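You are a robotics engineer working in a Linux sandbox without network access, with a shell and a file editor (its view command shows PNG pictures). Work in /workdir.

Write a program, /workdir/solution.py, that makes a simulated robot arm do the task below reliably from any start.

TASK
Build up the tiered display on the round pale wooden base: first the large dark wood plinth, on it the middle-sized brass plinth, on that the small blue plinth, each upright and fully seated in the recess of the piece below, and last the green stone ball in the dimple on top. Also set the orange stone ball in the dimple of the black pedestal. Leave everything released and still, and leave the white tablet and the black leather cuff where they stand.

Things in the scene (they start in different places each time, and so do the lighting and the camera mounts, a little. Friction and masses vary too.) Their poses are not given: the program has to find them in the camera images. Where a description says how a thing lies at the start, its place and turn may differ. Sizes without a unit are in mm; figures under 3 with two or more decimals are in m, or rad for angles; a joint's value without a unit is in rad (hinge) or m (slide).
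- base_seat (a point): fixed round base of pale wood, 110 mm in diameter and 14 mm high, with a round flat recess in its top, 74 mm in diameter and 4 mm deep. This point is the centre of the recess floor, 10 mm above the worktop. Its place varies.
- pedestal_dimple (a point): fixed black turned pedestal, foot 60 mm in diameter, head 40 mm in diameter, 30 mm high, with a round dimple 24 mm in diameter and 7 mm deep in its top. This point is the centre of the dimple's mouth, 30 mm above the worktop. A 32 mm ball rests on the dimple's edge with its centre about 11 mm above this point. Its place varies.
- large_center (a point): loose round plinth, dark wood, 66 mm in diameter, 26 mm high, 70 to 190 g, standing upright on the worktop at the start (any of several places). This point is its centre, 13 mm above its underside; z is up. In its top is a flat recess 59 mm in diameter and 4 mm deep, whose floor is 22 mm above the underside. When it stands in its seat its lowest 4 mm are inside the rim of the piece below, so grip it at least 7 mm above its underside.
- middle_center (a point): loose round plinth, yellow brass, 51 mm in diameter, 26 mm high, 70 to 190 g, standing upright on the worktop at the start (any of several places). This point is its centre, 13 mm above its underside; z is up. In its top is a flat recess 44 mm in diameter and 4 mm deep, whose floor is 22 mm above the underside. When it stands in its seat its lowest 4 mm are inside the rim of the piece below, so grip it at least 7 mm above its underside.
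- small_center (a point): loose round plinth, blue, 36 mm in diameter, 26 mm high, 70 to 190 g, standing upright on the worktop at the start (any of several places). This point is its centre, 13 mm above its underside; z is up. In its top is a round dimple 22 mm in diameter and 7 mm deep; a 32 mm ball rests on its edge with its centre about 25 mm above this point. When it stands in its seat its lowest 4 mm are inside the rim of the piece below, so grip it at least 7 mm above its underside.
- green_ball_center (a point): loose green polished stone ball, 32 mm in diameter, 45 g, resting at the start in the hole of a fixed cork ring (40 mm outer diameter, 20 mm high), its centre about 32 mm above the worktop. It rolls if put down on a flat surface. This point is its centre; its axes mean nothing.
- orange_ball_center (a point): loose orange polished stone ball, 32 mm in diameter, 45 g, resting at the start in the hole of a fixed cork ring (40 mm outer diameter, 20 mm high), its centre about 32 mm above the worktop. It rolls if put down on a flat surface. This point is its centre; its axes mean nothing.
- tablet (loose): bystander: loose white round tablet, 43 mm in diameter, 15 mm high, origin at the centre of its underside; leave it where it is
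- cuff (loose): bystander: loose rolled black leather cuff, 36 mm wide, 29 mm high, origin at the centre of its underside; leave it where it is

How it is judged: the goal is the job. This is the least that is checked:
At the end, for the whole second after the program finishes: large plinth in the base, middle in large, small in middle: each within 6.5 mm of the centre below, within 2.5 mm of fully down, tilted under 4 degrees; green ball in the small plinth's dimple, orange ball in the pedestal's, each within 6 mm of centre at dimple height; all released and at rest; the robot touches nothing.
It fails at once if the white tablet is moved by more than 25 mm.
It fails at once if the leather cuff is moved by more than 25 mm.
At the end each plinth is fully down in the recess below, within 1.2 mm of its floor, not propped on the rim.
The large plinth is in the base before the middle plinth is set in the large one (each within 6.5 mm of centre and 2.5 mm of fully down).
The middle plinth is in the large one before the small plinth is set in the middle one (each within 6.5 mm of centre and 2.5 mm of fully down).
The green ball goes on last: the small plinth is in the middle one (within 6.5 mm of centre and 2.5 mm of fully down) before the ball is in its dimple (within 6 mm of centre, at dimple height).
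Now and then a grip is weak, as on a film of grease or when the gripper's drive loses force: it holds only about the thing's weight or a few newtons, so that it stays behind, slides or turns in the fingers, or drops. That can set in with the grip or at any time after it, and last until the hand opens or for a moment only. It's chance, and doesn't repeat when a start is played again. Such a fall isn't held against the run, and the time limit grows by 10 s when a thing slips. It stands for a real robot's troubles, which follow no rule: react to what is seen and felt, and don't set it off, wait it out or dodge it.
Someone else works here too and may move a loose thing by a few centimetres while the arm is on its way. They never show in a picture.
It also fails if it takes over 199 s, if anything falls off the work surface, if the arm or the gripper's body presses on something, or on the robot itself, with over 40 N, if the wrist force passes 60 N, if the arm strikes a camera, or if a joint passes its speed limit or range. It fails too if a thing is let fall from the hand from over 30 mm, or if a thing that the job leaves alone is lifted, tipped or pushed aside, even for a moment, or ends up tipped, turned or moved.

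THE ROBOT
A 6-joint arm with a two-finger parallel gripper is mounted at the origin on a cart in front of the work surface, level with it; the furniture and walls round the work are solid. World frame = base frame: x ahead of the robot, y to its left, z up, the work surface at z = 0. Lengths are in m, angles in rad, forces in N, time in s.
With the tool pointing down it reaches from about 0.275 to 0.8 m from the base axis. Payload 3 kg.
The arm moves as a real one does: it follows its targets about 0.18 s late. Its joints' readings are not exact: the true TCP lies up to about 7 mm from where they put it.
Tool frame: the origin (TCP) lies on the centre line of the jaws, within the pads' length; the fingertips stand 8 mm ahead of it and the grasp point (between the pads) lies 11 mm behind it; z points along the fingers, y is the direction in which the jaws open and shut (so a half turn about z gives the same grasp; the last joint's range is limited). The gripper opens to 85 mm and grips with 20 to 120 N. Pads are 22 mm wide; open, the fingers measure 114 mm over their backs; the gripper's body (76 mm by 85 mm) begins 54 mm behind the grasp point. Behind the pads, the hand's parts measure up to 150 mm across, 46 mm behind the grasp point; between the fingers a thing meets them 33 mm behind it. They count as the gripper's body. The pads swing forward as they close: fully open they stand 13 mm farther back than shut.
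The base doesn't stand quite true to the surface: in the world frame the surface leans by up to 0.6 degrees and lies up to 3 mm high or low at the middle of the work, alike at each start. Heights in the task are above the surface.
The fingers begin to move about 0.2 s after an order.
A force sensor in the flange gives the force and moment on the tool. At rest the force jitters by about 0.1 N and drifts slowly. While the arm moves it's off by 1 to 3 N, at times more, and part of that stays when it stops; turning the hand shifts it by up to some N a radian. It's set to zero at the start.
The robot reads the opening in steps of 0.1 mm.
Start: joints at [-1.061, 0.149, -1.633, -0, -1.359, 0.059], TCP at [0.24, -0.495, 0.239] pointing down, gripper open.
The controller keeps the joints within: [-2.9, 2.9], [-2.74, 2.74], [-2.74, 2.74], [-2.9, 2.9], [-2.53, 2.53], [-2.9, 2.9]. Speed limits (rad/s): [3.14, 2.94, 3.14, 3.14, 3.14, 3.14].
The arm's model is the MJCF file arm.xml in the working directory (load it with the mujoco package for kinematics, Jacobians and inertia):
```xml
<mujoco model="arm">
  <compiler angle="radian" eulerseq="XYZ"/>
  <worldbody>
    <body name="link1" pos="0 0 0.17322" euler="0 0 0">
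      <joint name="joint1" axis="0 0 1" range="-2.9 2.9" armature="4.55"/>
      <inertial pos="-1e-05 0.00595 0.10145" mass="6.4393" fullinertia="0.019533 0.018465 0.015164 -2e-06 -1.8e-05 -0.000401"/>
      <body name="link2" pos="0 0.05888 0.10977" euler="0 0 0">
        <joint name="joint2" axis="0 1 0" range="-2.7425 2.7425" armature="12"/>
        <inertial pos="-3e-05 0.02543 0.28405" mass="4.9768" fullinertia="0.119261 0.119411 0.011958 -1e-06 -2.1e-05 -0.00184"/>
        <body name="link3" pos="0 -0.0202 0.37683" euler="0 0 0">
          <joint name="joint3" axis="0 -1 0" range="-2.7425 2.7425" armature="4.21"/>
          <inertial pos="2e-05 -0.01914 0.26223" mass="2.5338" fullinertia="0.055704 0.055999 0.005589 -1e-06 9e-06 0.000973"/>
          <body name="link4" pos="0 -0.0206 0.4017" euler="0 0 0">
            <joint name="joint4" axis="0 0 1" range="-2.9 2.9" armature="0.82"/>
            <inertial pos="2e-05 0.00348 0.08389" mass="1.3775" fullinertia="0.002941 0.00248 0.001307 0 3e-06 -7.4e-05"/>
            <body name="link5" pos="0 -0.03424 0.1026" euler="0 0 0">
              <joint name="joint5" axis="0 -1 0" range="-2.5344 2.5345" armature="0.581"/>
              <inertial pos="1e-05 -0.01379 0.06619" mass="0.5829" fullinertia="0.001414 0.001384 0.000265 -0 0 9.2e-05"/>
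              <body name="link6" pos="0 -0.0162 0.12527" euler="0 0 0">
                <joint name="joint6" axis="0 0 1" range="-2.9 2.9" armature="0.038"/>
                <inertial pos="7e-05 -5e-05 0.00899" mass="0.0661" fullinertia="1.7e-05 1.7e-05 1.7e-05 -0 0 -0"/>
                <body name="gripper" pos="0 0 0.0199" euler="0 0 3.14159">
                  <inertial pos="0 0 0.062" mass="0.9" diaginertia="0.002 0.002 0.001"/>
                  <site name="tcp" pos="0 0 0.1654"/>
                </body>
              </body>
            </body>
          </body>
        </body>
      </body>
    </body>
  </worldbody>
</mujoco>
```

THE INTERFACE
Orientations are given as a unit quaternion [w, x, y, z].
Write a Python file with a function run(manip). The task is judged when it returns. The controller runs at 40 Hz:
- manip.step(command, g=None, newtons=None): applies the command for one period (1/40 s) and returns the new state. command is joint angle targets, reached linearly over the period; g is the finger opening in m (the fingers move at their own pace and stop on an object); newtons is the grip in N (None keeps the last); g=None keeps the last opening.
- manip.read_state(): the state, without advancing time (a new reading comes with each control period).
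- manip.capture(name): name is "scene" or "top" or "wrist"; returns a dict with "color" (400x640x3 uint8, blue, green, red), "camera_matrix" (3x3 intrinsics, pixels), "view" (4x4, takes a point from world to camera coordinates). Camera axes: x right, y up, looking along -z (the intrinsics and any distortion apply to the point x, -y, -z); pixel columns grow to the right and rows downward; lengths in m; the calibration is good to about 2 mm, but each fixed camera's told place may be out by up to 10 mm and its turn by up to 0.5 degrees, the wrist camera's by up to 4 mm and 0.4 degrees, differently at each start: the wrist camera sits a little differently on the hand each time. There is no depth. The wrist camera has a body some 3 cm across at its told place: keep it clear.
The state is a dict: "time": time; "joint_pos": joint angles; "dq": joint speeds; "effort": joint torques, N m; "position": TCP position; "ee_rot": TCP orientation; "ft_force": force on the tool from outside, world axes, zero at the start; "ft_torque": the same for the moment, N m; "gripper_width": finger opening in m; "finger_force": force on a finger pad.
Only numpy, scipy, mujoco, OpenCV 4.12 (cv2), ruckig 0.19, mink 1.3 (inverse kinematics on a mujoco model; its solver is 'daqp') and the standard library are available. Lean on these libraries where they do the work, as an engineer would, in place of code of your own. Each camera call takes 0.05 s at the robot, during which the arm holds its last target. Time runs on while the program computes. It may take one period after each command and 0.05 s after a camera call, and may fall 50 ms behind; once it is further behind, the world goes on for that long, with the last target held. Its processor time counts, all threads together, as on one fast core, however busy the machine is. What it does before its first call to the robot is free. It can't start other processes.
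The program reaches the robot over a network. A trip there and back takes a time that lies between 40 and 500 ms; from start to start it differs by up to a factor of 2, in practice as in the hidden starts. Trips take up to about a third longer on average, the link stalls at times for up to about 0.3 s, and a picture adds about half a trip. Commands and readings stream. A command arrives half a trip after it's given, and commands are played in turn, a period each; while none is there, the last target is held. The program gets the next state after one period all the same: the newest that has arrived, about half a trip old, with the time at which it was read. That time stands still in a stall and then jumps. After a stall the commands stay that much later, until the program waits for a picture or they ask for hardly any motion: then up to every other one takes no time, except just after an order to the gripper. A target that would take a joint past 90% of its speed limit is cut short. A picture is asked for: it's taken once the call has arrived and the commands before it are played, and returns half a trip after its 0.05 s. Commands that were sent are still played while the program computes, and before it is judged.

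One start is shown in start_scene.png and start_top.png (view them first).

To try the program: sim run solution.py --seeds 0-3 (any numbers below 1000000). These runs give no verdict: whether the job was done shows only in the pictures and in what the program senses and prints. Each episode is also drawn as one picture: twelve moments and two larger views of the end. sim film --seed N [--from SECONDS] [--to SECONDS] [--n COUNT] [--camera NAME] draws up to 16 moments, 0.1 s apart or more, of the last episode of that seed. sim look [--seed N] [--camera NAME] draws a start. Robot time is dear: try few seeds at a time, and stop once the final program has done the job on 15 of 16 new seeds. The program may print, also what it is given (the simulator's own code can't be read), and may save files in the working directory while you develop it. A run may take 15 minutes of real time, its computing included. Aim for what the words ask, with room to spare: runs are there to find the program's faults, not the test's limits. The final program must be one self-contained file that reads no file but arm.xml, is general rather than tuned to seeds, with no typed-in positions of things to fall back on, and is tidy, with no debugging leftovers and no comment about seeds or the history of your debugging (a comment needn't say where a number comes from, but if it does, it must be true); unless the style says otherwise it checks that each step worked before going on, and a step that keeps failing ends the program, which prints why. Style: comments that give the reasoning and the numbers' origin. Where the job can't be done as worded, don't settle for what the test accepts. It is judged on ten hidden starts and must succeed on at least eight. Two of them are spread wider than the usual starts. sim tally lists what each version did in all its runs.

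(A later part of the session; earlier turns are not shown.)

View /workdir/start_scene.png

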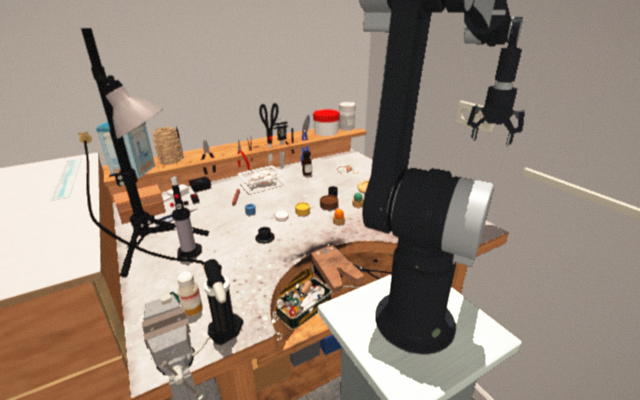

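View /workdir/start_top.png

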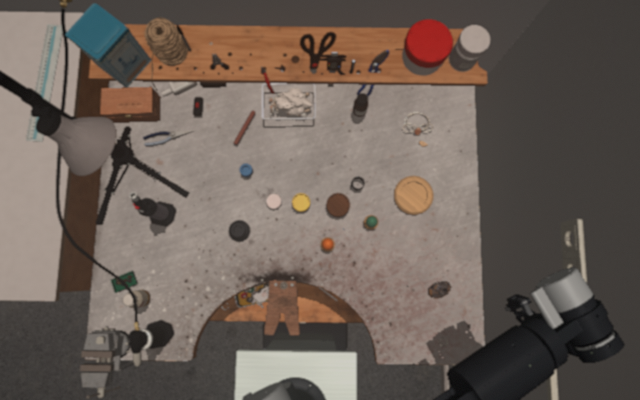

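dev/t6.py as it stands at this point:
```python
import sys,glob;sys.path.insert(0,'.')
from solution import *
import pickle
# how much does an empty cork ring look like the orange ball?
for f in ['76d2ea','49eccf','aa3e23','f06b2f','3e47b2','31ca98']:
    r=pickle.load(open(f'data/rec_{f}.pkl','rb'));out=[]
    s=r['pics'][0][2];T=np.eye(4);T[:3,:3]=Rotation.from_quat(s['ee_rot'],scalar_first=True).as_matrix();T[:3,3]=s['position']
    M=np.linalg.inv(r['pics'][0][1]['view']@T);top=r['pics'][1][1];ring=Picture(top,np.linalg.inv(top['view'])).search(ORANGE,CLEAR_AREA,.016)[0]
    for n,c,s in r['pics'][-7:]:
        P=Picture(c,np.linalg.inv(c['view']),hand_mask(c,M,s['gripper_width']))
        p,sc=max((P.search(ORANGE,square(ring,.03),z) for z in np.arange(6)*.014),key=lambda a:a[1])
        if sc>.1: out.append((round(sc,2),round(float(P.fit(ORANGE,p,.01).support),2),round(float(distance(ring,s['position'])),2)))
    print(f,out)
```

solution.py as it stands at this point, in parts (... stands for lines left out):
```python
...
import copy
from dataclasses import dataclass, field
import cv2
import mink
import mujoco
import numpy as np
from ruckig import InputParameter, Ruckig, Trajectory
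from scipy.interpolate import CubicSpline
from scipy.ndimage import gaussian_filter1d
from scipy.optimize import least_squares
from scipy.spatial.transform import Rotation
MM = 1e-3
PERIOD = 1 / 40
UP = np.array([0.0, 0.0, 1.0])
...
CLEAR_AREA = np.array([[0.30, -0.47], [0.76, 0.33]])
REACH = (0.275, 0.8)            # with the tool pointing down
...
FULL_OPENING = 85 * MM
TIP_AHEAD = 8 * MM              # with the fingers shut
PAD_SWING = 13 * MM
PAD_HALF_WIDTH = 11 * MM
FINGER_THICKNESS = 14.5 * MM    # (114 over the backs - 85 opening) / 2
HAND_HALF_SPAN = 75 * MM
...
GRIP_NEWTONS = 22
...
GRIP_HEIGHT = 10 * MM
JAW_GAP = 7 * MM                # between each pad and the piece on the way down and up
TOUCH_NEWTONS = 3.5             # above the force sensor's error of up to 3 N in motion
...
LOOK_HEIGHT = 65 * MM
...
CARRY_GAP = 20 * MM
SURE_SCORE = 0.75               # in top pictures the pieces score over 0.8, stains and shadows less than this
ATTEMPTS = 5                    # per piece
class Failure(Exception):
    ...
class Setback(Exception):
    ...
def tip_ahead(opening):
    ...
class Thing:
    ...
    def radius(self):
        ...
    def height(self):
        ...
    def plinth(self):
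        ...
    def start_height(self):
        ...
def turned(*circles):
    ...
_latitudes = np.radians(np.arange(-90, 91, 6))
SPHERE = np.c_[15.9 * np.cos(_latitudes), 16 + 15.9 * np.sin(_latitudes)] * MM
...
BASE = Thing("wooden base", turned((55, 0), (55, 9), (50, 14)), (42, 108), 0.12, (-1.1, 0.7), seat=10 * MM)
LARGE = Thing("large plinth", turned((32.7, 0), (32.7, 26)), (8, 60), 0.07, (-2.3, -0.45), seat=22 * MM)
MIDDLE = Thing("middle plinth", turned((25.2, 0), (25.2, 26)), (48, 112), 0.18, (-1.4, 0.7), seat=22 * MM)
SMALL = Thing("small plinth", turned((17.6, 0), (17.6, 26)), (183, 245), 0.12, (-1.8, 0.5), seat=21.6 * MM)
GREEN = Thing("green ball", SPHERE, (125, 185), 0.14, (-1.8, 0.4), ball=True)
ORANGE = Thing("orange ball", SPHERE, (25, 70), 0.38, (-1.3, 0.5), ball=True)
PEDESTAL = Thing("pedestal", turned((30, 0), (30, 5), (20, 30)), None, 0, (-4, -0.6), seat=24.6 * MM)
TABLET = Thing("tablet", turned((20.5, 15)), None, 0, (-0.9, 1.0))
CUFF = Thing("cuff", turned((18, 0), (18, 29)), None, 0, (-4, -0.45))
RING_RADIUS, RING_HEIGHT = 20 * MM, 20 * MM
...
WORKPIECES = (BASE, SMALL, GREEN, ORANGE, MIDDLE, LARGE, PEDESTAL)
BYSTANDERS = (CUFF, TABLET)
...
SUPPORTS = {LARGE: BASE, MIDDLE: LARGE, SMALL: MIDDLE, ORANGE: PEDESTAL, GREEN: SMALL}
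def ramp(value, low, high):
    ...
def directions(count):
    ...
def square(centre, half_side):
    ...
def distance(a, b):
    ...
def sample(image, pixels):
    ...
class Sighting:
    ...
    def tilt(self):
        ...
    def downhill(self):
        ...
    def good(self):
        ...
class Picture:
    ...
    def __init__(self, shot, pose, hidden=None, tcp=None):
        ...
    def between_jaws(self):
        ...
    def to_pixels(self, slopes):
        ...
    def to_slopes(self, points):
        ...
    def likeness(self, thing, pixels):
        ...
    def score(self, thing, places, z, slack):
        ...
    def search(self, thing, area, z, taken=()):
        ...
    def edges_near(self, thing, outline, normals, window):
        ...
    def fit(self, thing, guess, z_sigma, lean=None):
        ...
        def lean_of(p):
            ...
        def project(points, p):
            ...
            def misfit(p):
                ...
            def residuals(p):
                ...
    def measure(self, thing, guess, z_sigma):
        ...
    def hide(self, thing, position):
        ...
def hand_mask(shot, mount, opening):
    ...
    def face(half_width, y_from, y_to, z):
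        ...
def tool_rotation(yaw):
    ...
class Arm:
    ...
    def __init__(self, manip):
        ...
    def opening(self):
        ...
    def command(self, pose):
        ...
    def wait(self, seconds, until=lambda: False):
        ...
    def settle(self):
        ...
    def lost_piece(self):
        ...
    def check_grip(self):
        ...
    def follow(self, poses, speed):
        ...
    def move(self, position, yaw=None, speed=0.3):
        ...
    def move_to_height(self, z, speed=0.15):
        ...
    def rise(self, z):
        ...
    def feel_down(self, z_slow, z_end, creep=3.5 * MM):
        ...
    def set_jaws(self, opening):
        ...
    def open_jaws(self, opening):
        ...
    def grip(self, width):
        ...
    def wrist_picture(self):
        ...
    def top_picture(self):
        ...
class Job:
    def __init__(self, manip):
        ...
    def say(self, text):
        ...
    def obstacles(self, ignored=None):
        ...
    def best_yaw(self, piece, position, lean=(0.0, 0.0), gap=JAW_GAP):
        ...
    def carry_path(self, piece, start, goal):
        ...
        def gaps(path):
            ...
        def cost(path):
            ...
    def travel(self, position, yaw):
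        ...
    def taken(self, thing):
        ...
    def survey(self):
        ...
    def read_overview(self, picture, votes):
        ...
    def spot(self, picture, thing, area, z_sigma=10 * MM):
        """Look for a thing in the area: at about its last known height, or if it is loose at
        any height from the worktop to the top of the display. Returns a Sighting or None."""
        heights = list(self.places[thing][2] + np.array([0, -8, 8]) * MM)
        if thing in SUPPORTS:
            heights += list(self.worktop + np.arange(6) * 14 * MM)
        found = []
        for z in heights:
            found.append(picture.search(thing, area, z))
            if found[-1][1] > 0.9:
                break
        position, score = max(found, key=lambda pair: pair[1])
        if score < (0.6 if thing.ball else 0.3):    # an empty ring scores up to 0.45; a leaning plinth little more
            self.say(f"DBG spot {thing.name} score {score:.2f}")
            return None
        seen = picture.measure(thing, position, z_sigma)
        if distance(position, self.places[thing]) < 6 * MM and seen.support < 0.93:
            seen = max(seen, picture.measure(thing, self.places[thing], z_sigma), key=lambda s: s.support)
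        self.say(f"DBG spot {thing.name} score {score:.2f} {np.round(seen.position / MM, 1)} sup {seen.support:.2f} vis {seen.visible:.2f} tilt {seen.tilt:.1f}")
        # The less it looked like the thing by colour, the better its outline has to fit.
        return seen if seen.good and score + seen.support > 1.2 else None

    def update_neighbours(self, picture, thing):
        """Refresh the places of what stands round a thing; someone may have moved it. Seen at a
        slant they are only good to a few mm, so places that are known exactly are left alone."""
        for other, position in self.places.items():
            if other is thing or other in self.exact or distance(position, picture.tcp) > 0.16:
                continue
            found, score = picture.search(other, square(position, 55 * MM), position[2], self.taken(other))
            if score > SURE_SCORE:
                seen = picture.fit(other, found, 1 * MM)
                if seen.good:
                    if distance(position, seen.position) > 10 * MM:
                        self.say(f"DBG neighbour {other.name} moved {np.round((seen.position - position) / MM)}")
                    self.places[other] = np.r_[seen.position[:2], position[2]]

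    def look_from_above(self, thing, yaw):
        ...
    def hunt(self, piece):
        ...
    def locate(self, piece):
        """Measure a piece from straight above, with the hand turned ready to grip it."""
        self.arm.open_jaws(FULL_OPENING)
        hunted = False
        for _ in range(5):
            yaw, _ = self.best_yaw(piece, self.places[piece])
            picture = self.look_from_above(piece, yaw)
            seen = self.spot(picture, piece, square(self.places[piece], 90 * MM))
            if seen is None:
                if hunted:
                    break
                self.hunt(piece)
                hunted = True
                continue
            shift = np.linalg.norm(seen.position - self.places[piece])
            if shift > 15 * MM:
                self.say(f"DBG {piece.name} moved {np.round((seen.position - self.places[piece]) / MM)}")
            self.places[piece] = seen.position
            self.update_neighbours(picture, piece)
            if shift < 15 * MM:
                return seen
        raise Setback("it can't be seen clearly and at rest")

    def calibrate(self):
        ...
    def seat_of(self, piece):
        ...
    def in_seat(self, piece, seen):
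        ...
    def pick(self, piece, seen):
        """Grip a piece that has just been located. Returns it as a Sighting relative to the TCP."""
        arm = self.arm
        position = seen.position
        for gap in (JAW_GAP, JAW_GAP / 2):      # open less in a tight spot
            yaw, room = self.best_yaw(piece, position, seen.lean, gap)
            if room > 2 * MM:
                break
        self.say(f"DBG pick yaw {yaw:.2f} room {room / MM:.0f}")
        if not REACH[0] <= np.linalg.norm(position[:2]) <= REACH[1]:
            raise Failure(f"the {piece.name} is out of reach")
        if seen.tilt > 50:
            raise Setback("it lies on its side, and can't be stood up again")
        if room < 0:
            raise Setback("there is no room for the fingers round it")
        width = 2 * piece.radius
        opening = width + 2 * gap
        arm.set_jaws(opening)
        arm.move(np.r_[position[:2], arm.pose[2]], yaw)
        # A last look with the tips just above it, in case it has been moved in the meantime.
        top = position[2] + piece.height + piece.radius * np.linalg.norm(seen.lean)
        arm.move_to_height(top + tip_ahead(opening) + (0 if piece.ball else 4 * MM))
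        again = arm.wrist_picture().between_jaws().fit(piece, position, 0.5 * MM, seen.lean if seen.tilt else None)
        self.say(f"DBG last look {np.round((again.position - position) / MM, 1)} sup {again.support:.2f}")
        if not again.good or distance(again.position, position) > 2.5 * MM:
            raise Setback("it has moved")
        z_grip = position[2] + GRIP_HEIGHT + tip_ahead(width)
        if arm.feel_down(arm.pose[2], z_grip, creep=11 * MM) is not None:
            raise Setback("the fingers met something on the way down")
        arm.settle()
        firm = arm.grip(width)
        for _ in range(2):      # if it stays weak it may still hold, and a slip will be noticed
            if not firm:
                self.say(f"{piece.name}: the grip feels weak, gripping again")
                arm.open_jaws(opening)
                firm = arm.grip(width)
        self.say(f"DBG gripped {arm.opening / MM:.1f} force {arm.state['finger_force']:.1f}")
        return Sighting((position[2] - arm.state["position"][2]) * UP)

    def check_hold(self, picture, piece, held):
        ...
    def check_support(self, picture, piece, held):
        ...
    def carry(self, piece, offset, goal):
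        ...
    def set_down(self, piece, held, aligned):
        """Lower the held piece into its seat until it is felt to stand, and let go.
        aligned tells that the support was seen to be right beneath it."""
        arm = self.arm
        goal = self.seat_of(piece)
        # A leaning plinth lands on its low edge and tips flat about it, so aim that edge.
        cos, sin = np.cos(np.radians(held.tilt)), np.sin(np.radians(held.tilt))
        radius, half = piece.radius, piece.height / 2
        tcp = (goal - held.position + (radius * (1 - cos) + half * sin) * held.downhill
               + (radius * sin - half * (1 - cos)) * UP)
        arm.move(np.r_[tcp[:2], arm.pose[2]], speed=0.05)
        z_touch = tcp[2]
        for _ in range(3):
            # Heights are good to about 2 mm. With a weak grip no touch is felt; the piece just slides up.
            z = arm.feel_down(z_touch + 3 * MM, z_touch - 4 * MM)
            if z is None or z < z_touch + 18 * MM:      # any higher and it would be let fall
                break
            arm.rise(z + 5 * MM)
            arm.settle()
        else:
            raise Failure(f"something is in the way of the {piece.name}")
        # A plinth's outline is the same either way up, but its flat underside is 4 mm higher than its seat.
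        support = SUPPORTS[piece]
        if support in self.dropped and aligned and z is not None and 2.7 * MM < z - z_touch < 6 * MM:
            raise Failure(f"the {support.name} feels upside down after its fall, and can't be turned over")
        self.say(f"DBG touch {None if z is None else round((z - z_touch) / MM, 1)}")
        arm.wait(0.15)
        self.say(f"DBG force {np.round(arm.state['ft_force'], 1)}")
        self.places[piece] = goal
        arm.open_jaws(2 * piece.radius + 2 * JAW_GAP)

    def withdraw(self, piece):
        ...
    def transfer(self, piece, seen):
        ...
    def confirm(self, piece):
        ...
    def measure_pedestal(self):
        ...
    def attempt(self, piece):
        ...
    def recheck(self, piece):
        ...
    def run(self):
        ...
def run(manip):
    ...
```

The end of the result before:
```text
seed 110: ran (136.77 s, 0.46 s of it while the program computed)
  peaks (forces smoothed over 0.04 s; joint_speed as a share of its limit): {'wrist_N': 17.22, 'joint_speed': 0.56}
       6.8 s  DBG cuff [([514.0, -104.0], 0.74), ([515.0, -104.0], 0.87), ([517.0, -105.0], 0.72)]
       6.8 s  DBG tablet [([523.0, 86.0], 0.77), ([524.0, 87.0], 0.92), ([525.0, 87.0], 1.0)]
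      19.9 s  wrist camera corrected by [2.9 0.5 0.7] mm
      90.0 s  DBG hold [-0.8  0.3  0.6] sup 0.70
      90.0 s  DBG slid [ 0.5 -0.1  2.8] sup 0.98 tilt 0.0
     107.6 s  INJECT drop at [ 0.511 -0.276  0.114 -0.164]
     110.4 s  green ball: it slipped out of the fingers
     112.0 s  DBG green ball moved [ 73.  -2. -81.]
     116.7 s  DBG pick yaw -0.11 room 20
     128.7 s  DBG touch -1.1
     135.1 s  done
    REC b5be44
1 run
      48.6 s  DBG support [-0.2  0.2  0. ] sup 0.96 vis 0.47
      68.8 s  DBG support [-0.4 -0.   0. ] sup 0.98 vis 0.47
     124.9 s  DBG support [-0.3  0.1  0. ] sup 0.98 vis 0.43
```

```bash
cd /workdir; python - <<'E'
import re
s=open('solution.py').read()
s=s.replace('''            if shift > 15 * MM:
                self.say(f"DBG {piece.name} moved {np.round((seen.position - self.places[piece]) / MM)}")
''','')
s=s.replace('''                    if distance(position, seen.position) > 10 * MM:
                        self.say(f"DBG neighbour {other.name} moved {np.round((seen.position - position) / MM)}")
''','')
s=re.sub(r'.*DBG.*\n','',s)
s=s.replace("        arm.wait(0.15)\n","        arm.wait(0.15)      # let the arm come to rest on it\n")
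s=s.replace('''        for _ in range(2):      # if it stays''','''        for _ in range(2):      # if it stays''')
open('solution.py','w').write(s)
E
cat > dev/t7.py <<'E'
import sys;sys.path.insert(0,'.')
from solution import *
import pickle
rng=np.random.default_rng(0)
for f,mount,base,ts in [('b5be44',[2.9,.5,.7],-2.6,(48.6,68.8,124.9))]:
    r=pickle.load(open(f'data/rec_{f}.pkl','rb'))
    s=r['pics'][0][2];T=np.eye(4);T[:3,:3]=Rotation.from_quat(s['ee_rot'],scalar_first=True).as_matrix();T[:3,3]=s['position']
    M=np.linalg.inv(r['pics'][0][1]['view']@T);M2=M.copy();M2[:3,3]+=np.array(mount)*MM
    for piece,t,z in zip((MIDDLE,SMALL,GREEN),ts,(10,32,54)):
        n,c,s=min(r['pics'],key=lambda p:abs(p[2]['time']-t));tool=np.linalg.inv(M@c['view']);out=[]
        for k in range(12):
            j=Job.__new__(Job);true=np.r_[tool[:2,3],(base+z)*MM];a=rng.uniform(0,7);j.places={SUPPORTS[piece]:true+rng.uniform(2,9)*MM*np.array([np.cos(a),np.sin(a),0])}
            ok=j.check_support(Picture(c,tool@M2,hand_mask(c,M2,s['gripper_width']),tool[:3,3]),piece,Sighting(-(GRIP_HEIGHT+tip_ahead(2*piece.radius))*UP))
            out.append((bool(ok),round(float(distance(j.places[SUPPORTS[piece]],true))/MM,1)))
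        print(piece.name,out)
E
python dev/t7.py; python -m pyflakes solution.py 2>&1 | head -3; awk 'length>120' solution.py; sed -n 1,150p solution.py
```

```text
middle plinth [(True, 0.4), (True, 0.4), (True, 0.4), (True, 0.4), (True, 0.4), (True, 0.4), (True, 0.4), (True, 0.4), (True, 0.4), (True, 0.4), (True, 0.4), (True, 0.4)]
small plinth [(True, 0.1), (True, 0.1), (True, 0.1), (True, 0.1), (True, 0.1), (True, 0.1), (True, 0.1), (True, 0.1), (True, 0.1), (True, 0.1), (True, 0.1), (True, 0.1)]
green ball [(True, 0.5), (True, 0.5), (True, 0.5), (True, 0.5), (True, 8.1), (True, 0.5), (True, 0.5), (True, 0.5), (True, 0.5), (True, 0.5), (True, 0.5), (True, 0.5)]
"""Build the tiered display and set the orange ball on its pedestal.

The top camera tells roughly where things are. Every position that matters is then measured from
close above with the wrist camera, so that the arm's own error of up to 7 mm, which is the same
for the look as for the grasp, drops out. The wrist camera's place on the hand is calibrated first.
Pieces are set down by feel, and each is looked at afterwards; one that slipped, was moved or sits
badly is found again and fetched anew. Lengths are in m, with MM for figures in millimetres.
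"""
import copy
from dataclasses import dataclass, field

import cv2
import mink
import mujoco
import numpy as np
from ruckig import InputParameter, Ruckig, Trajectory
from scipy.interpolate import CubicSpline
from scipy.ndimage import gaussian_filter1d
from scipy.optimize import least_squares
from scipy.spatial.transform import Rotation

MM = 1e-3
PERIOD = 1 / 40
UP = np.array([0.0, 0.0, 1.0])

# The clear middle of the bench, as low and high (x, y) corner, read off the top camera's picture.
# Tools and fixtures, some of them tall, stand beyond its far and left sides.
CLEAR_AREA = np.array([[0.30, -0.47], [0.76, 0.33]])
REACH = (0.275, 0.8)            # with the tool pointing down

# The gripper, from its description; lengths along the tool axis count forward from the TCP.
FULL_OPENING = 85 * MM
TIP_AHEAD = 8 * MM              # with the fingers shut
PAD_SWING = 13 * MM
PAD_HALF_WIDTH = 11 * MM
FINGER_THICKNESS = 14.5 * MM    # (114 over the backs - 85 opening) / 2
HAND_HALF_SPAN = 75 * MM
# Over ten times the heaviest piece's weight, and no more, so that a piece that jams can give.
GRIP_NEWTONS = 22
# Of the fingertips above a piece's underside. On a plinth the pads then cover the centre of mass
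# and stay 6 mm above the rim below; on a ball they reach 6 mm past the equator, about half way
# to the ring or dimple it rests in.
GRIP_HEIGHT = 10 * MM
JAW_GAP = 7 * MM                # between each pad and the piece on the way down and up
TOUCH_NEWTONS = 3.5             # above the force sensor's error of up to 3 N in motion

# With the TCP this far above a plinth, the wrist camera sees all of it between the open fingers.
LOOK_HEIGHT = 65 * MM
# A piece can slide 15 mm in the fingers before it drops out, so carry it with more room than that.
CARRY_GAP = 20 * MM
SURE_SCORE = 0.75               # in top pictures the pieces score over 0.8, stains and shadows less than this
ATTEMPTS = 5                    # per piece


class Failure(Exception):
    """The job can't go on."""


class Setback(Exception):
    """This try at moving a piece went wrong; another may work."""


def tip_ahead(opening):
    """How far the fingertips stand ahead of the TCP. The pads ride on an arc, 13 mm back when
    fully open; the power approximates that arc."""
    return TIP_AHEAD - PAD_SWING * (opening / FULL_OPENING) ** 2.4


# ------------------------------------------------------------------------------------ things

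@dataclass(frozen=True, eq=False)
class Thing:
    """A round thing. Its position is that of the centre of its underside when upright."""
    name: str
    circles: np.ndarray         # (radius, height) of level circles whose hull gives its outline
    hue: tuple                  # range in degrees, None for grey; colours as defined in Picture
    min_saturation: float
    brightness: tuple
    seat: float = 0.0           # height at which it carries the underside of the next piece
    ball: bool = False

    @property
    def radius(self):
        return self.circles[:, 0].max()

    @property
    def height(self):
        return self.circles[:, 1].max()

    @property
    def plinth(self):
        return self in SUPPORTS and not self.ball

    @property
    def start_height(self):
        """A ball starts in its ring with its centre 32 mm up; the rest stand on the worktop."""
        return 16 * MM if self.ball else 0.0


def turned(*circles):
    return np.array(circles) * MM


_latitudes = np.radians(np.arange(-90, 91, 6))
SPHERE = np.c_[15.9 * np.cos(_latitudes), 16 + 15.9 * np.sin(_latitudes)] * MM

# Sizes are the task's, except that the faceted plinths and the balls look 0.1 to 0.4 mm smaller in
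# radius: these radii make the heights found by eye agree with those found by touch. Bevels, the
# pedestal's foot and the colour ranges were read off pictures in various lighting, the ranges then
# widened. Of the tablet only the top stands out. A ball's seat follows from the dimple's diameter.
BASE = Thing("wooden base", turned((55, 0), (55, 9), (50, 14)), (42, 108), 0.12, (-1.1, 0.7), seat=10 * MM)
LARGE = Thing("large plinth", turned((32.7, 0), (32.7, 26)), (8, 60), 0.07, (-2.3, -0.45), seat=22 * MM)
MIDDLE = Thing("middle plinth", turned((25.2, 0), (25.2, 26)), (48, 112), 0.18, (-1.4, 0.7), seat=22 * MM)
SMALL = Thing("small plinth", turned((17.6, 0), (17.6, 26)), (183, 245), 0.12, (-1.8, 0.5), seat=21.6 * MM)
GREEN = Thing("green ball", SPHERE, (125, 185), 0.14, (-1.8, 0.4), ball=True)
ORANGE = Thing("orange ball", SPHERE, (25, 70), 0.38, (-1.3, 0.5), ball=True)
PEDESTAL = Thing("pedestal", turned((30, 0), (30, 5), (20, 30)), None, 0, (-4, -0.6), seat=24.6 * MM)
TABLET = Thing("tablet", turned((20.5, 15)), None, 0, (-0.9, 1.0))
CUFF = Thing("cuff", turned((18, 0), (18, 29)), None, 0, (-4, -0.45))
RING_RADIUS, RING_HEIGHT = 20 * MM, 20 * MM

# The easiest to tell come first, since each one found rules out its place for the rest.
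WORKPIECES = (BASE, SMALL, GREEN, ORANGE, MIDDLE, LARGE, PEDESTAL)
BYSTANDERS = (CUFF, TABLET)
# Each piece with what it goes on, in order of work.
SUPPORTS = {LARGE: BASE, MIDDLE: LARGE, SMALL: MIDDLE, ORANGE: PEDESTAL, GREEN: SMALL}


# ------------------------------------------------------------------------------------ vision

def ramp(value, low, high):
    return np.clip((value - low) / (high - low), 0, 1)


def directions(count):
    angles = np.arange(count) * 2 * np.pi / count
    return np.c_[np.cos(angles), np.sin(angles)]


def square(centre, half_side):
    return np.array([centre[:2] - half_side, centre[:2] + half_side])


def distance(a, b):
    """Between two points, seen from above."""
    return np.linalg.norm(a[..., :2] - b[..., :2], axis=-1)


def sample(image, pixels):
    """Bilinear lookup at an (n, m, 2) array of pixels; zero outside the image."""
```

```bash
cd /workdir; sim run solution.py --seeds 1000-1003 | tee f1.txt; sim run solution.py --seeds 1004-1007 | tee f2.txt
```

```text
seed 1000: ran (118.44 s, 0.38 s of it while the program computed)
  peaks (forces smoothed over 0.04 s; joint_speed as a share of its limit): {'wrist_N': 20.85, 'joint_speed': 0.54}; upsets: ['large was moved 30 mm at 2.1 s']
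  printed:
      18.9 s  wrist camera corrected by [ 0.2  0.4 -0.2] mm
      36.9 s  the large plinth is in place, 0.7 mm off centre
      55.7 s  the middle plinth is in place, 0.6 mm off centre
      74.0 s  the small plinth is in place, 0.7 mm off centre
      98.5 s  the orange ball is in place, 0.2 mm off centre
     116.9 s  the green ball is in place, 0.5 mm off centre
     116.9 s  done
seed 1001: ran (121.87 s, 0.56 s of it while the program computed)
  peaks (forces smoothed over 0.04 s; joint_speed as a share of its limit): {'wrist_N': 21.4, 'joint_speed': 0.56}; upsets: ['large was moved 31 mm at 21.3 s']
  printed:
      18.6 s  wrist camera corrected by [ 3.2 -1.9 -1.6] mm
      39.3 s  the large plinth is in place, 0.4 mm off centre
      57.3 s  the middle plinth is in place, 1.0 mm off centre
      76.1 s  the small plinth is in place, 1.0 mm off centre
      99.7 s  the orange ball is in place, 0.3 mm off centre
     120.3 s  the green ball is in place, 0.8 mm off centre
     120.3 s  done
seed 1002: ran (118.73 s, 0.39 s of it while the program computed)
  peaks (forces smoothed over 0.04 s; joint_speed as a share of its limit): {'wrist_N': 19.01, 'joint_speed': 0.56}
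  printed:
      19.8 s  wrist camera corrected by [1.3 0.5 2.4] mm
      37.2 s  the large plinth is in place, 0.4 mm off centre
      56.8 s  the middle plinth is in place, 0.5 mm off centre
      75.6 s  the small plinth is in place, 0.9 mm off centre
      98.0 s  the orange ball is in place, 0.3 mm off centre
     117.2 s  the green ball is in place, 0.6 mm off centre
     117.2 s  done
seed 1003: ran (113.02 s, 0.42 s of it while the program computed)
  peaks (forces smoothed over 0.04 s; joint_speed as a share of its limit): {'wrist_N': 16.95, 'joint_speed': 0.56}; upsets: ['large was moved 34 mm at 20.8 s']
  printed:
      18.4 s  wrist camera corrected by [ 3.1  0.4 -1.9] mm
      38.6 s  the large plinth is in place, 0.4 mm off centre
      56.0 s  the middle plinth is in place, 0.7 mm off centre
      73.2 s  the small plinth is in place, 0.4 mm off centre
      92.8 s  the orange ball is in place, 0.3 mm off centre
     111.4 s  the green ball is in place, 1.0 mm off centre
     111.4 s  done
seed 1000 drawn, picture: /workdir/pics/film_35_1000.png
seed 1001 drawn, picture: /workdir/pics/film_35_1001.png
seed 1002 drawn, picture: /workdir/pics/film_35_1002.png
seed 1003 drawn, picture: /workdir/pics/film_35_1003.png
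4 run
seed 1004: ran (115.88 s, 0.42 s of it while the program computed)
  peaks (forces smoothed over 0.04 s; joint_speed as a share of its limit): {'wrist_N': 18.52, 'joint_speed': 0.56}; upsets: ['large was moved 32 mm at 8.8 s']
  printed:
      19.7 s  wrist camera corrected by [3.1 0.1 2.4] mm
      39.6 s  the large plinth is in place, 0.5 mm off centre
      55.5 s  the middle plinth is in place, 0.2 mm off centre
      74.5 s  the small plinth is in place, 0.5 mm off centre
      94.3 s  the orange ball is in place, 0.4 mm off centre
     114.3 s  the green ball is in place, 0.4 mm off centre
     114.3 s  done
seed 1005: ran (123.02 s, 0.37 s of it while the program computed)
  peaks (forces smoothed over 0.04 s; joint_speed as a share of its limit): {'wrist_N': 25.44, 'joint_speed': 0.56}
  printed:
      18.9 s  wrist camera corrected by [-2.3  0.   0.6] mm
      39.5 s  the large plinth is in place, 0.4 mm off centre
      59.4 s  the middle plinth is in place, 0.4 mm off centre
      78.1 s  the small plinth is in place, 0.5 mm off centre
     102.4 s  the orange ball is in place, 0.4 mm off centre
     121.5 s  the green ball is in place, 0.7 mm off centre
     121.5 s  done
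seed 1006: ran (114.47 s, 0.72 s of it while the program computed)
  peaks (forces smoothed over 0.04 s; joint_speed as a share of its limit): {'wrist_N': 20.25, 'joint_speed': 0.56}; upsets: ['large was moved 27 mm at 7.8 s']
  printed:
      17.7 s  wrist camera corrected by [-1.6  2.2 -4.5] mm
      35.9 s  the large plinth is in place, 0.8 mm off centre
      54.9 s  the middle plinth is in place, 0.6 mm off centre
      73.1 s  the small plinth is in place, 0.3 mm off centre
      94.1 s  the orange ball is in place, 0.3 mm off centre
     113.0 s  the green ball is in place, 0.6 mm off centre
     113.0 s  done
seed 1007: ran (123.02 s, 0.45 s of it while the program computed)
  peaks (forces smoothed over 0.04 s; joint_speed as a share of its limit): {'wrist_N': 13.51, 'joint_speed': 0.56}; upsets: ['large was moved 19 mm at 7.4 s']
  printed:
      18.9 s  wrist camera corrected by [-2.   2.2 -1.8] mm
      39.4 s  the large plinth is in place, 1.0 mm off centre
      57.5 s  the middle plinth is in place, 1.0 mm off centre
      77.9 s  the small plinth is in place, 0.8 mm off centre
     102.2 s  the orange ball is in place, 0.1 mm off centre
     121.5 s  the green ball is in place, 0.2 mm off centre
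     121.5 s  done
seed 1004 drawn, picture: /workdir/pics/film_39_1004.png
seed 1005 drawn, picture: /workdir/pics/film_39_1005.png
seed 1006 drawn, picture: /workdir/pics/film_39_1006.png
seed 1007 drawn, picture: /workdir/pics/film_39_1007.png
4 run
```

```bash
cd /workdir; sim run solution.py --seeds 1008-1011 | tee f3.txt; sim run solution.py --seeds 1012-1015 | tee f4.txt; python - <<'E'
import cv2,glob,numpy as np
ims=[]
for s in range(1000,1016):
    im=cv2.imread(sorted(glob.glob(f'pics/film_*_{s}.png'))[-1])[675:]
    ims.append(np.hstack([im[110:310,190:390],cv2.resize(im[70:300,700:1100],(348,200))]));cv2.putText(ims[-1],str(s),(2,14),0,.5,(0,255,255))
ims+=[ims[0]*0]*2
cv2.imwrite('m.png',np.vstack([np.hstack(ims[i:i+3]) for i in range(0,18,3)]))
E
```

View /workdir/m.png

```text
seed 1008: ran (115.51 s, 0.32 s of it while the program computed)
  peaks (forces smoothed over 0.04 s; joint_speed as a share of its limit): {'wrist_N': 20.93, 'joint_speed': 0.56}; upsets: ['large was moved 19 mm at 7.7 s']
  printed:
      19.4 s  wrist camera corrected by [0.2 2.3 1.8] mm
      40.6 s  the large plinth is in place, 0.1 mm off centre
      56.5 s  the middle plinth is in place, 0.1 mm off centre
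      75.7 s  the small plinth is in place, 0.5 mm off centre
      95.5 s  the orange ball is in place, 0.5 mm off centre
     114.0 s  the green ball is in place, 0.7 mm off centre
     114.0 s  done
seed 1009: ran (120.82 s, 0.56 s of it while the program computed)
  peaks (forces smoothed over 0.04 s; joint_speed as a share of its limit): {'wrist_N': 18.07, 'joint_speed': 0.56}; upsets: ['large was moved 32 mm at 21.5 s']
  printed:
      18.7 s  wrist camera corrected by [ 3.1  2.6 -1.9] mm
      39.9 s  the large plinth is in place, 0.5 mm off centre
      59.8 s  the middle plinth is in place, 0.9 mm off centre
      77.1 s  the small plinth is in place, 0.6 mm off centre
      98.1 s  the orange ball is in place, 0.3 mm off centre
     119.2 s  the green ball is in place, 0.5 mm off centre
     119.2 s  done
seed 1010: ran (113.75 s, 0.28 s of it while the program computed)
  peaks (forces smoothed over 0.04 s; joint_speed as a share of its limit): {'wrist_N': 22.54, 'joint_speed': 0.56}
  printed:
      17.3 s  wrist camera corrected by [ 0.8 -0.5 -4.6] mm
      36.4 s  the large plinth is in place, 0.2 mm off centre
      54.4 s  the middle plinth is in place, 0.8 mm off centre
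      70.5 s  the small plinth is in place, 0.6 mm off centre
      92.5 s  the orange ball is in place, 0.1 mm off centre
     112.3 s  the green ball is in place, 0.7 mm off centre
     112.3 s  done
seed 1011: ran (120.4 s, 0.55 s of it while the program computed)
  peaks (forces smoothed over 0.04 s; joint_speed as a share of its limit): {'wrist_N': 16.98, 'joint_speed': 0.56}; upsets: ['large was moved 32 mm at 21.8 s']
  printed:
      18.8 s  wrist camera corrected by [ 1.7  0.9 -2.1] mm
      40.7 s  the large plinth is in place, 0.4 mm off centre
      58.3 s  the middle plinth is in place, 0.5 mm off centre
      76.9 s  the small plinth is in place, 0.0 mm off centre
     100.2 s  the orange ball is in place, 0.3 mm off centre
     107.4 s  green ball: the grip feels weak, gripping again
     118.9 s  the green ball is in place, 0.2 mm off centre
     118.9 s  done
seed 1008 drawn, picture: /workdir/pics/film_43_1008.png
seed 1009 drawn, picture: /workdir/pics/film_43_1009.png
seed 1010 drawn, picture: /workdir/pics/film_43_1010.png
seed 1011 drawn, picture: /workdir/pics/film_43_1011.png
4 run
seed 1012: ran (117.32 s, 0.39 s of it while the program computed)
  peaks (forces smoothed over 0.04 s; joint_speed as a share of its limit): {'wrist_N': 20.17, 'joint_speed': 0.56}
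  printed:
      18.0 s  wrist camera corrected by [ 2.6  3.7 -0.3] mm
      37.6 s  the large plinth is in place, 0.4 mm off centre
      57.0 s  the middle plinth is in place, 0.6 mm off centre
      75.7 s  the small plinth is in place, 0.5 mm off centre
      96.0 s  the orange ball is in place, 0.5 mm off centre
     115.8 s  the green ball is in place, 0.4 mm off centre
     115.8 s  done
seed 1013: ran (114.48 s, 0.58 s of it while the program computed)
  peaks (forces smoothed over 0.04 s; joint_speed as a share of its limit): {'wrist_N': 34.01, 'joint_speed': 0.56}; upsets: ['large was moved 30 mm at 8.0 s']
  printed:
      18.4 s  wrist camera corrected by [ 1.4  2.7 -0.3] mm
      37.4 s  the large plinth is in place, 0.1 mm off centre
      54.4 s  the middle plinth is in place, 0.6 mm off centre
      72.2 s  the small plinth is in place, 0.6 mm off centre
      94.3 s  the orange ball is in place, 0.1 mm off centre
     113.0 s  the green ball is in place, 0.3 mm off centre
     113.0 s  done
seed 1014: ran (123.12 s, 0.57 s of it while the program computed)
  peaks (forces smoothed over 0.04 s; joint_speed as a share of its limit): {'wrist_N': 16.09, 'joint_speed': 0.56}
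  printed:
      19.6 s  wrist camera corrected by [2.7 0.4 0.1] mm
      38.9 s  the large plinth is in place, 0.6 mm off centre
      58.1 s  the middle plinth is in place, 0.3 mm off centre
      78.0 s  the small plinth is in place, 0.7 mm off centre
     101.3 s  the orange ball is in place, 0.3 mm off centre
     121.6 s  the green ball is in place, 0.4 mm off centre
     121.6 s  done
seed 1015: ran (117.16 s, 0.51 s of it while the program computed)
  peaks (forces smoothed over 0.04 s; joint_speed as a share of its limit): {'wrist_N': 19.65, 'joint_speed': 0.56}; upsets: ['large was moved 29 mm at 7.9 s']
  printed:
      19.2 s  wrist camera corrected by [ 1.  -2.5 -0.8] mm
      40.1 s  the large plinth is in place, 0.3 mm off centre
      57.2 s  the middle plinth is in place, 0.4 mm off centre
      76.0 s  the small plinth is in place, 0.5 mm off centre
      97.7 s  the orange ball is in place, 0.1 mm off centre
     115.6 s  the green ball is in place, 0.9 mm off centre
     115.6 s  done
seed 1012 drawn, picture: /workdir/pics/film_47_1012.png
seed 1013 drawn, picture: /workdir/pics/film_47_1013.png
seed 1014 drawn, picture: /workdir/pics/film_47_1014.png
seed 1015 drawn, picture: /workdir/pics/film_47_1015.png
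4 run
```

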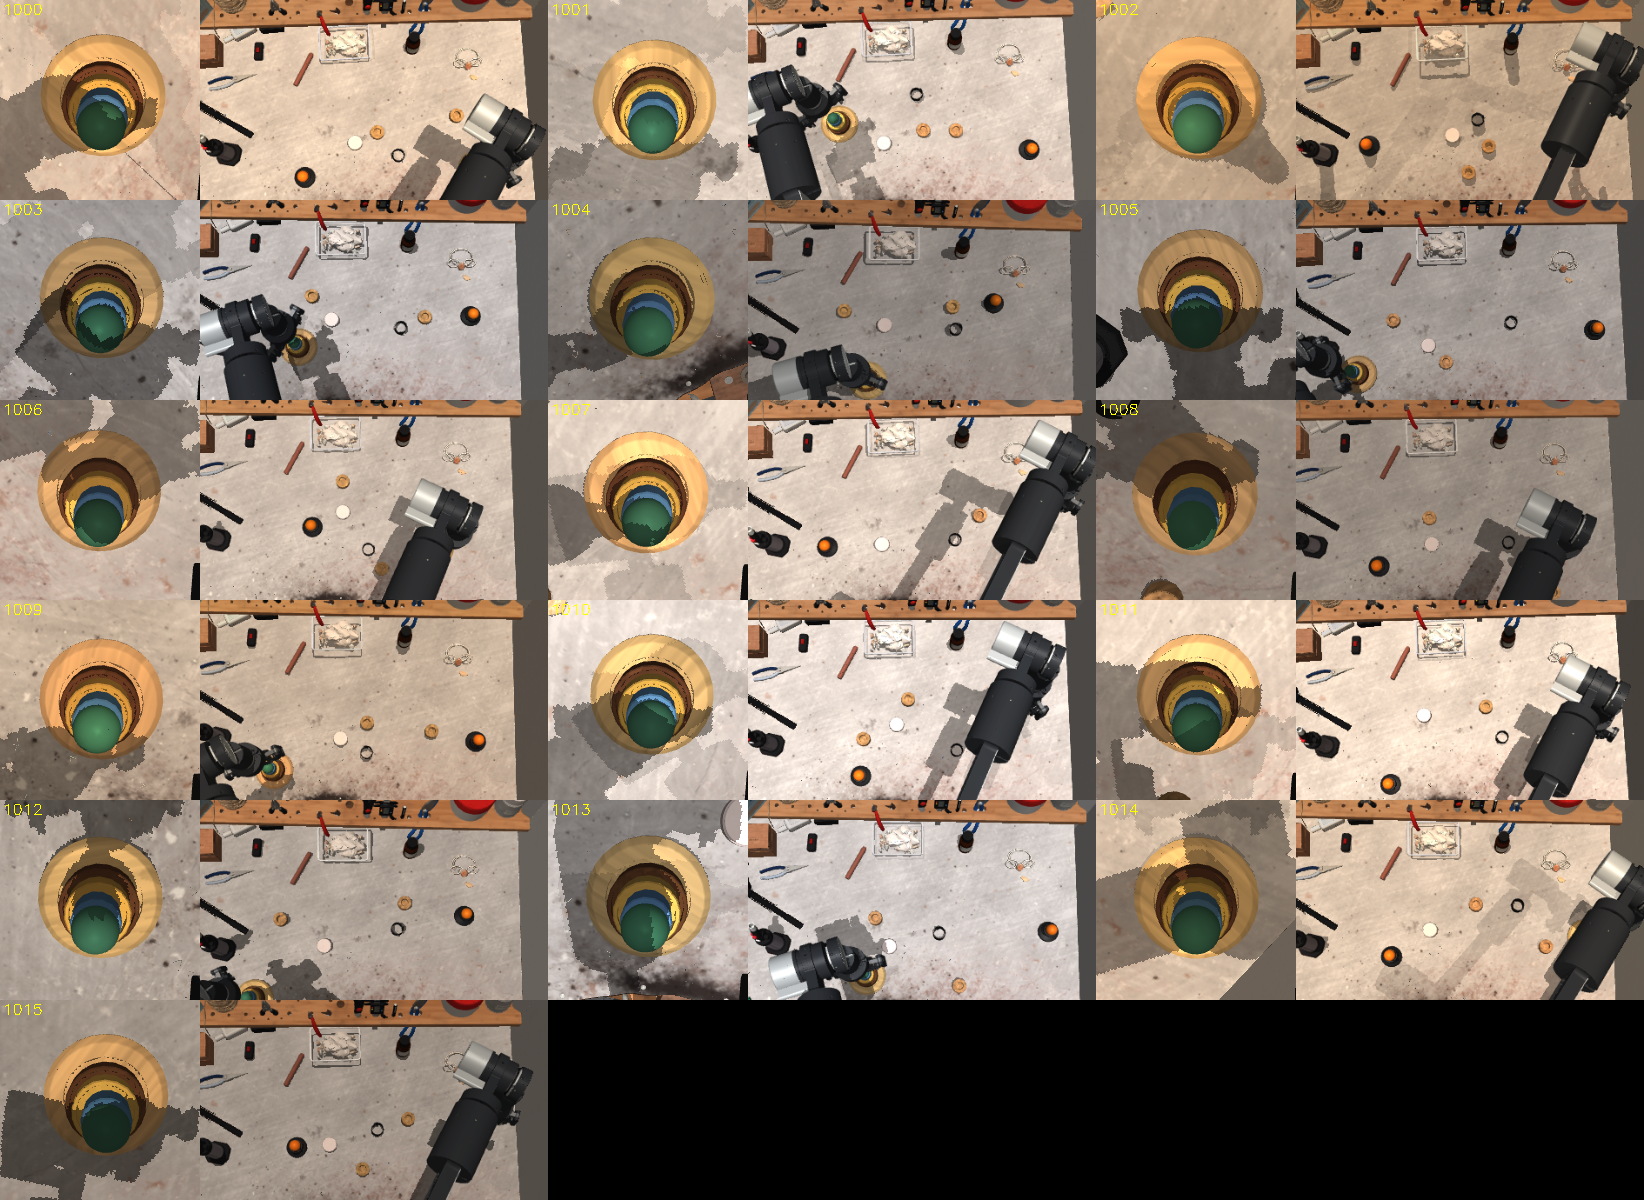

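```bash
cd /workdir; cp solution.py dev/tested.py; python - <<'E'
exec(open('dev/ed.py').read())
rep("# an empty ring scores up to 0.45; a leaning plinth little more","# an empty ring scores up to 0.45; a plinth may lean")
rep("A piece can slide 15 mm in","A plinth can slide 16 mm in")
rep("stains and shadows less than this","stains and shadows up to about this")
save()
import ast
print('same code:',ast.dump(ast.parse(s))==ast.dump(ast.parse(open('dev/tested.py').read())))
E
grep -n -i -e DBG -e seed solution.py; awk 'length>120' solution.py; wc -l solution.py
for s in $(seq 1000 1015); do sim film --seed $s --from 0 --to 112 --n 2 --camera top; done > films.txt; python - <<'E'
import cv2,numpy as np
fs=[l.split()[-1] for l in open('films.txt')];ims=[]
for f in fs:
    im=cv2.imread(f);h,w=im.shape[:2]
    if not ims: print(im.shape)
    k=400 if w in(800,1200) and h==300 else w//2
    a,b=im[:,:k],im[:,k:2*k]
    g=np.dstack([a[...,1],b[...,1],b[...,1]]);ims.append(cv2.resize(g[int(h*.2):int(h*.68),int(k*.25):int(k*.75)],(480,345)))
cv2.imwrite('m.png',np.vstack([np.hstack(ims[i:i+4]) for i in range(0,16,4)]))
E
sim tally | tail -8
```

View /workdir/m.png

```text
same code: True
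1018 solution.py
(450, 1200, 3)
version 12, dev/dbg.py: 5 runs, on seeds 8,15,22,24,36; peak wrist force 2 N, highest fall 0 mm, largest shift of a thing to be left alone 0 mm
version 13, dev/dbg.py: 2 runs, on seeds 101-102; peak wrist force 22 N, highest fall 0 mm, largest shift of a thing to be left alone 0 mm
version 14, dev/dbg.py: 2 runs, on seeds 110-111; peak wrist force 23 N, highest fall 35 mm, largest shift of a thing to be left alone 0 mm
version 15, dev/dbg.py: 1 runs, on seeds 110; peak wrist force 17 N, highest fall 24 mm, largest shift of a thing to be left alone 0 mm
version 16, dev/dbg.py: 1 runs, on seeds 111; peak wrist force 16 N, highest fall 17 mm, largest shift of a thing to be left alone 0 mm
version 17, dev/dbg.py: 1 runs, on seeds 110; peak wrist force 17 N, highest fall 33 mm, largest shift of a thing to be left alone 0 mm
version 18, solution.py: 16 runs, on seeds 1000-1015; peak wrist force 34 N, highest fall 0 mm, largest shift of a thing to be left alone 0 mm
The program as it stands hasn't run.
```

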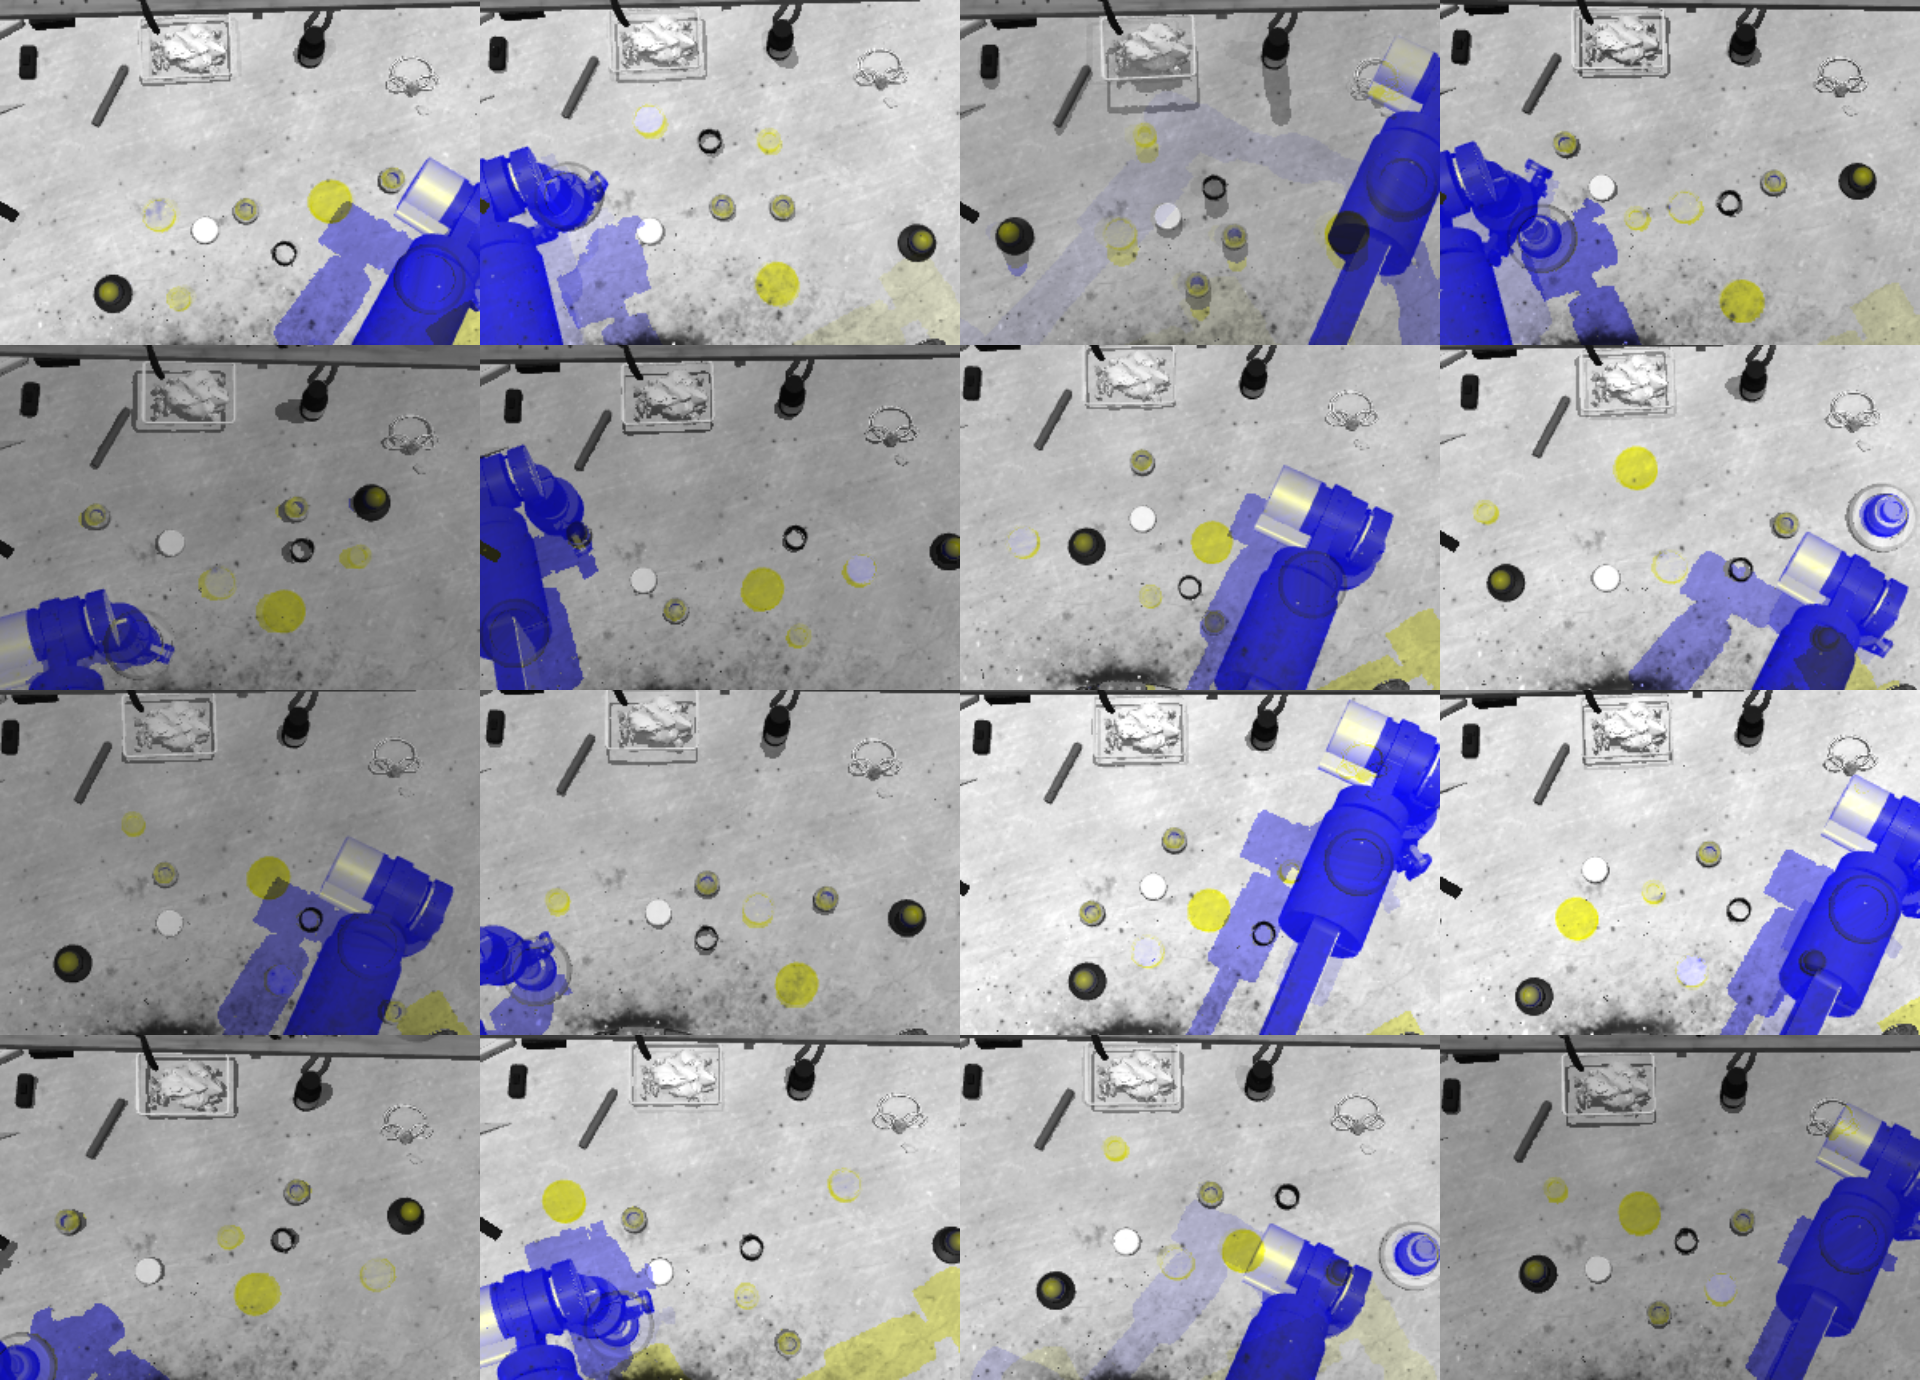

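```bash
cd /workdir; grep -E "^\s*def " solution.py | awk '{print $2}' | cut -d'(' -f1 | sort | uniq -d; grep -n "open(\|\.xml" solution.py; python -c "import solution; print(solution.run)"; rm -f a.png m.png m2.png o.txt f?.txt films.txt; ls
```

```text
__init__
run
387:        self.configuration = mink.Configuration(mujoco.MjModel.from_xml_path("arm.xml"))
<function run at 0x7fc5ee2cfd80>
arm.xml
data
dev
pics
solution.py
start_scene.png
start_top.png
```

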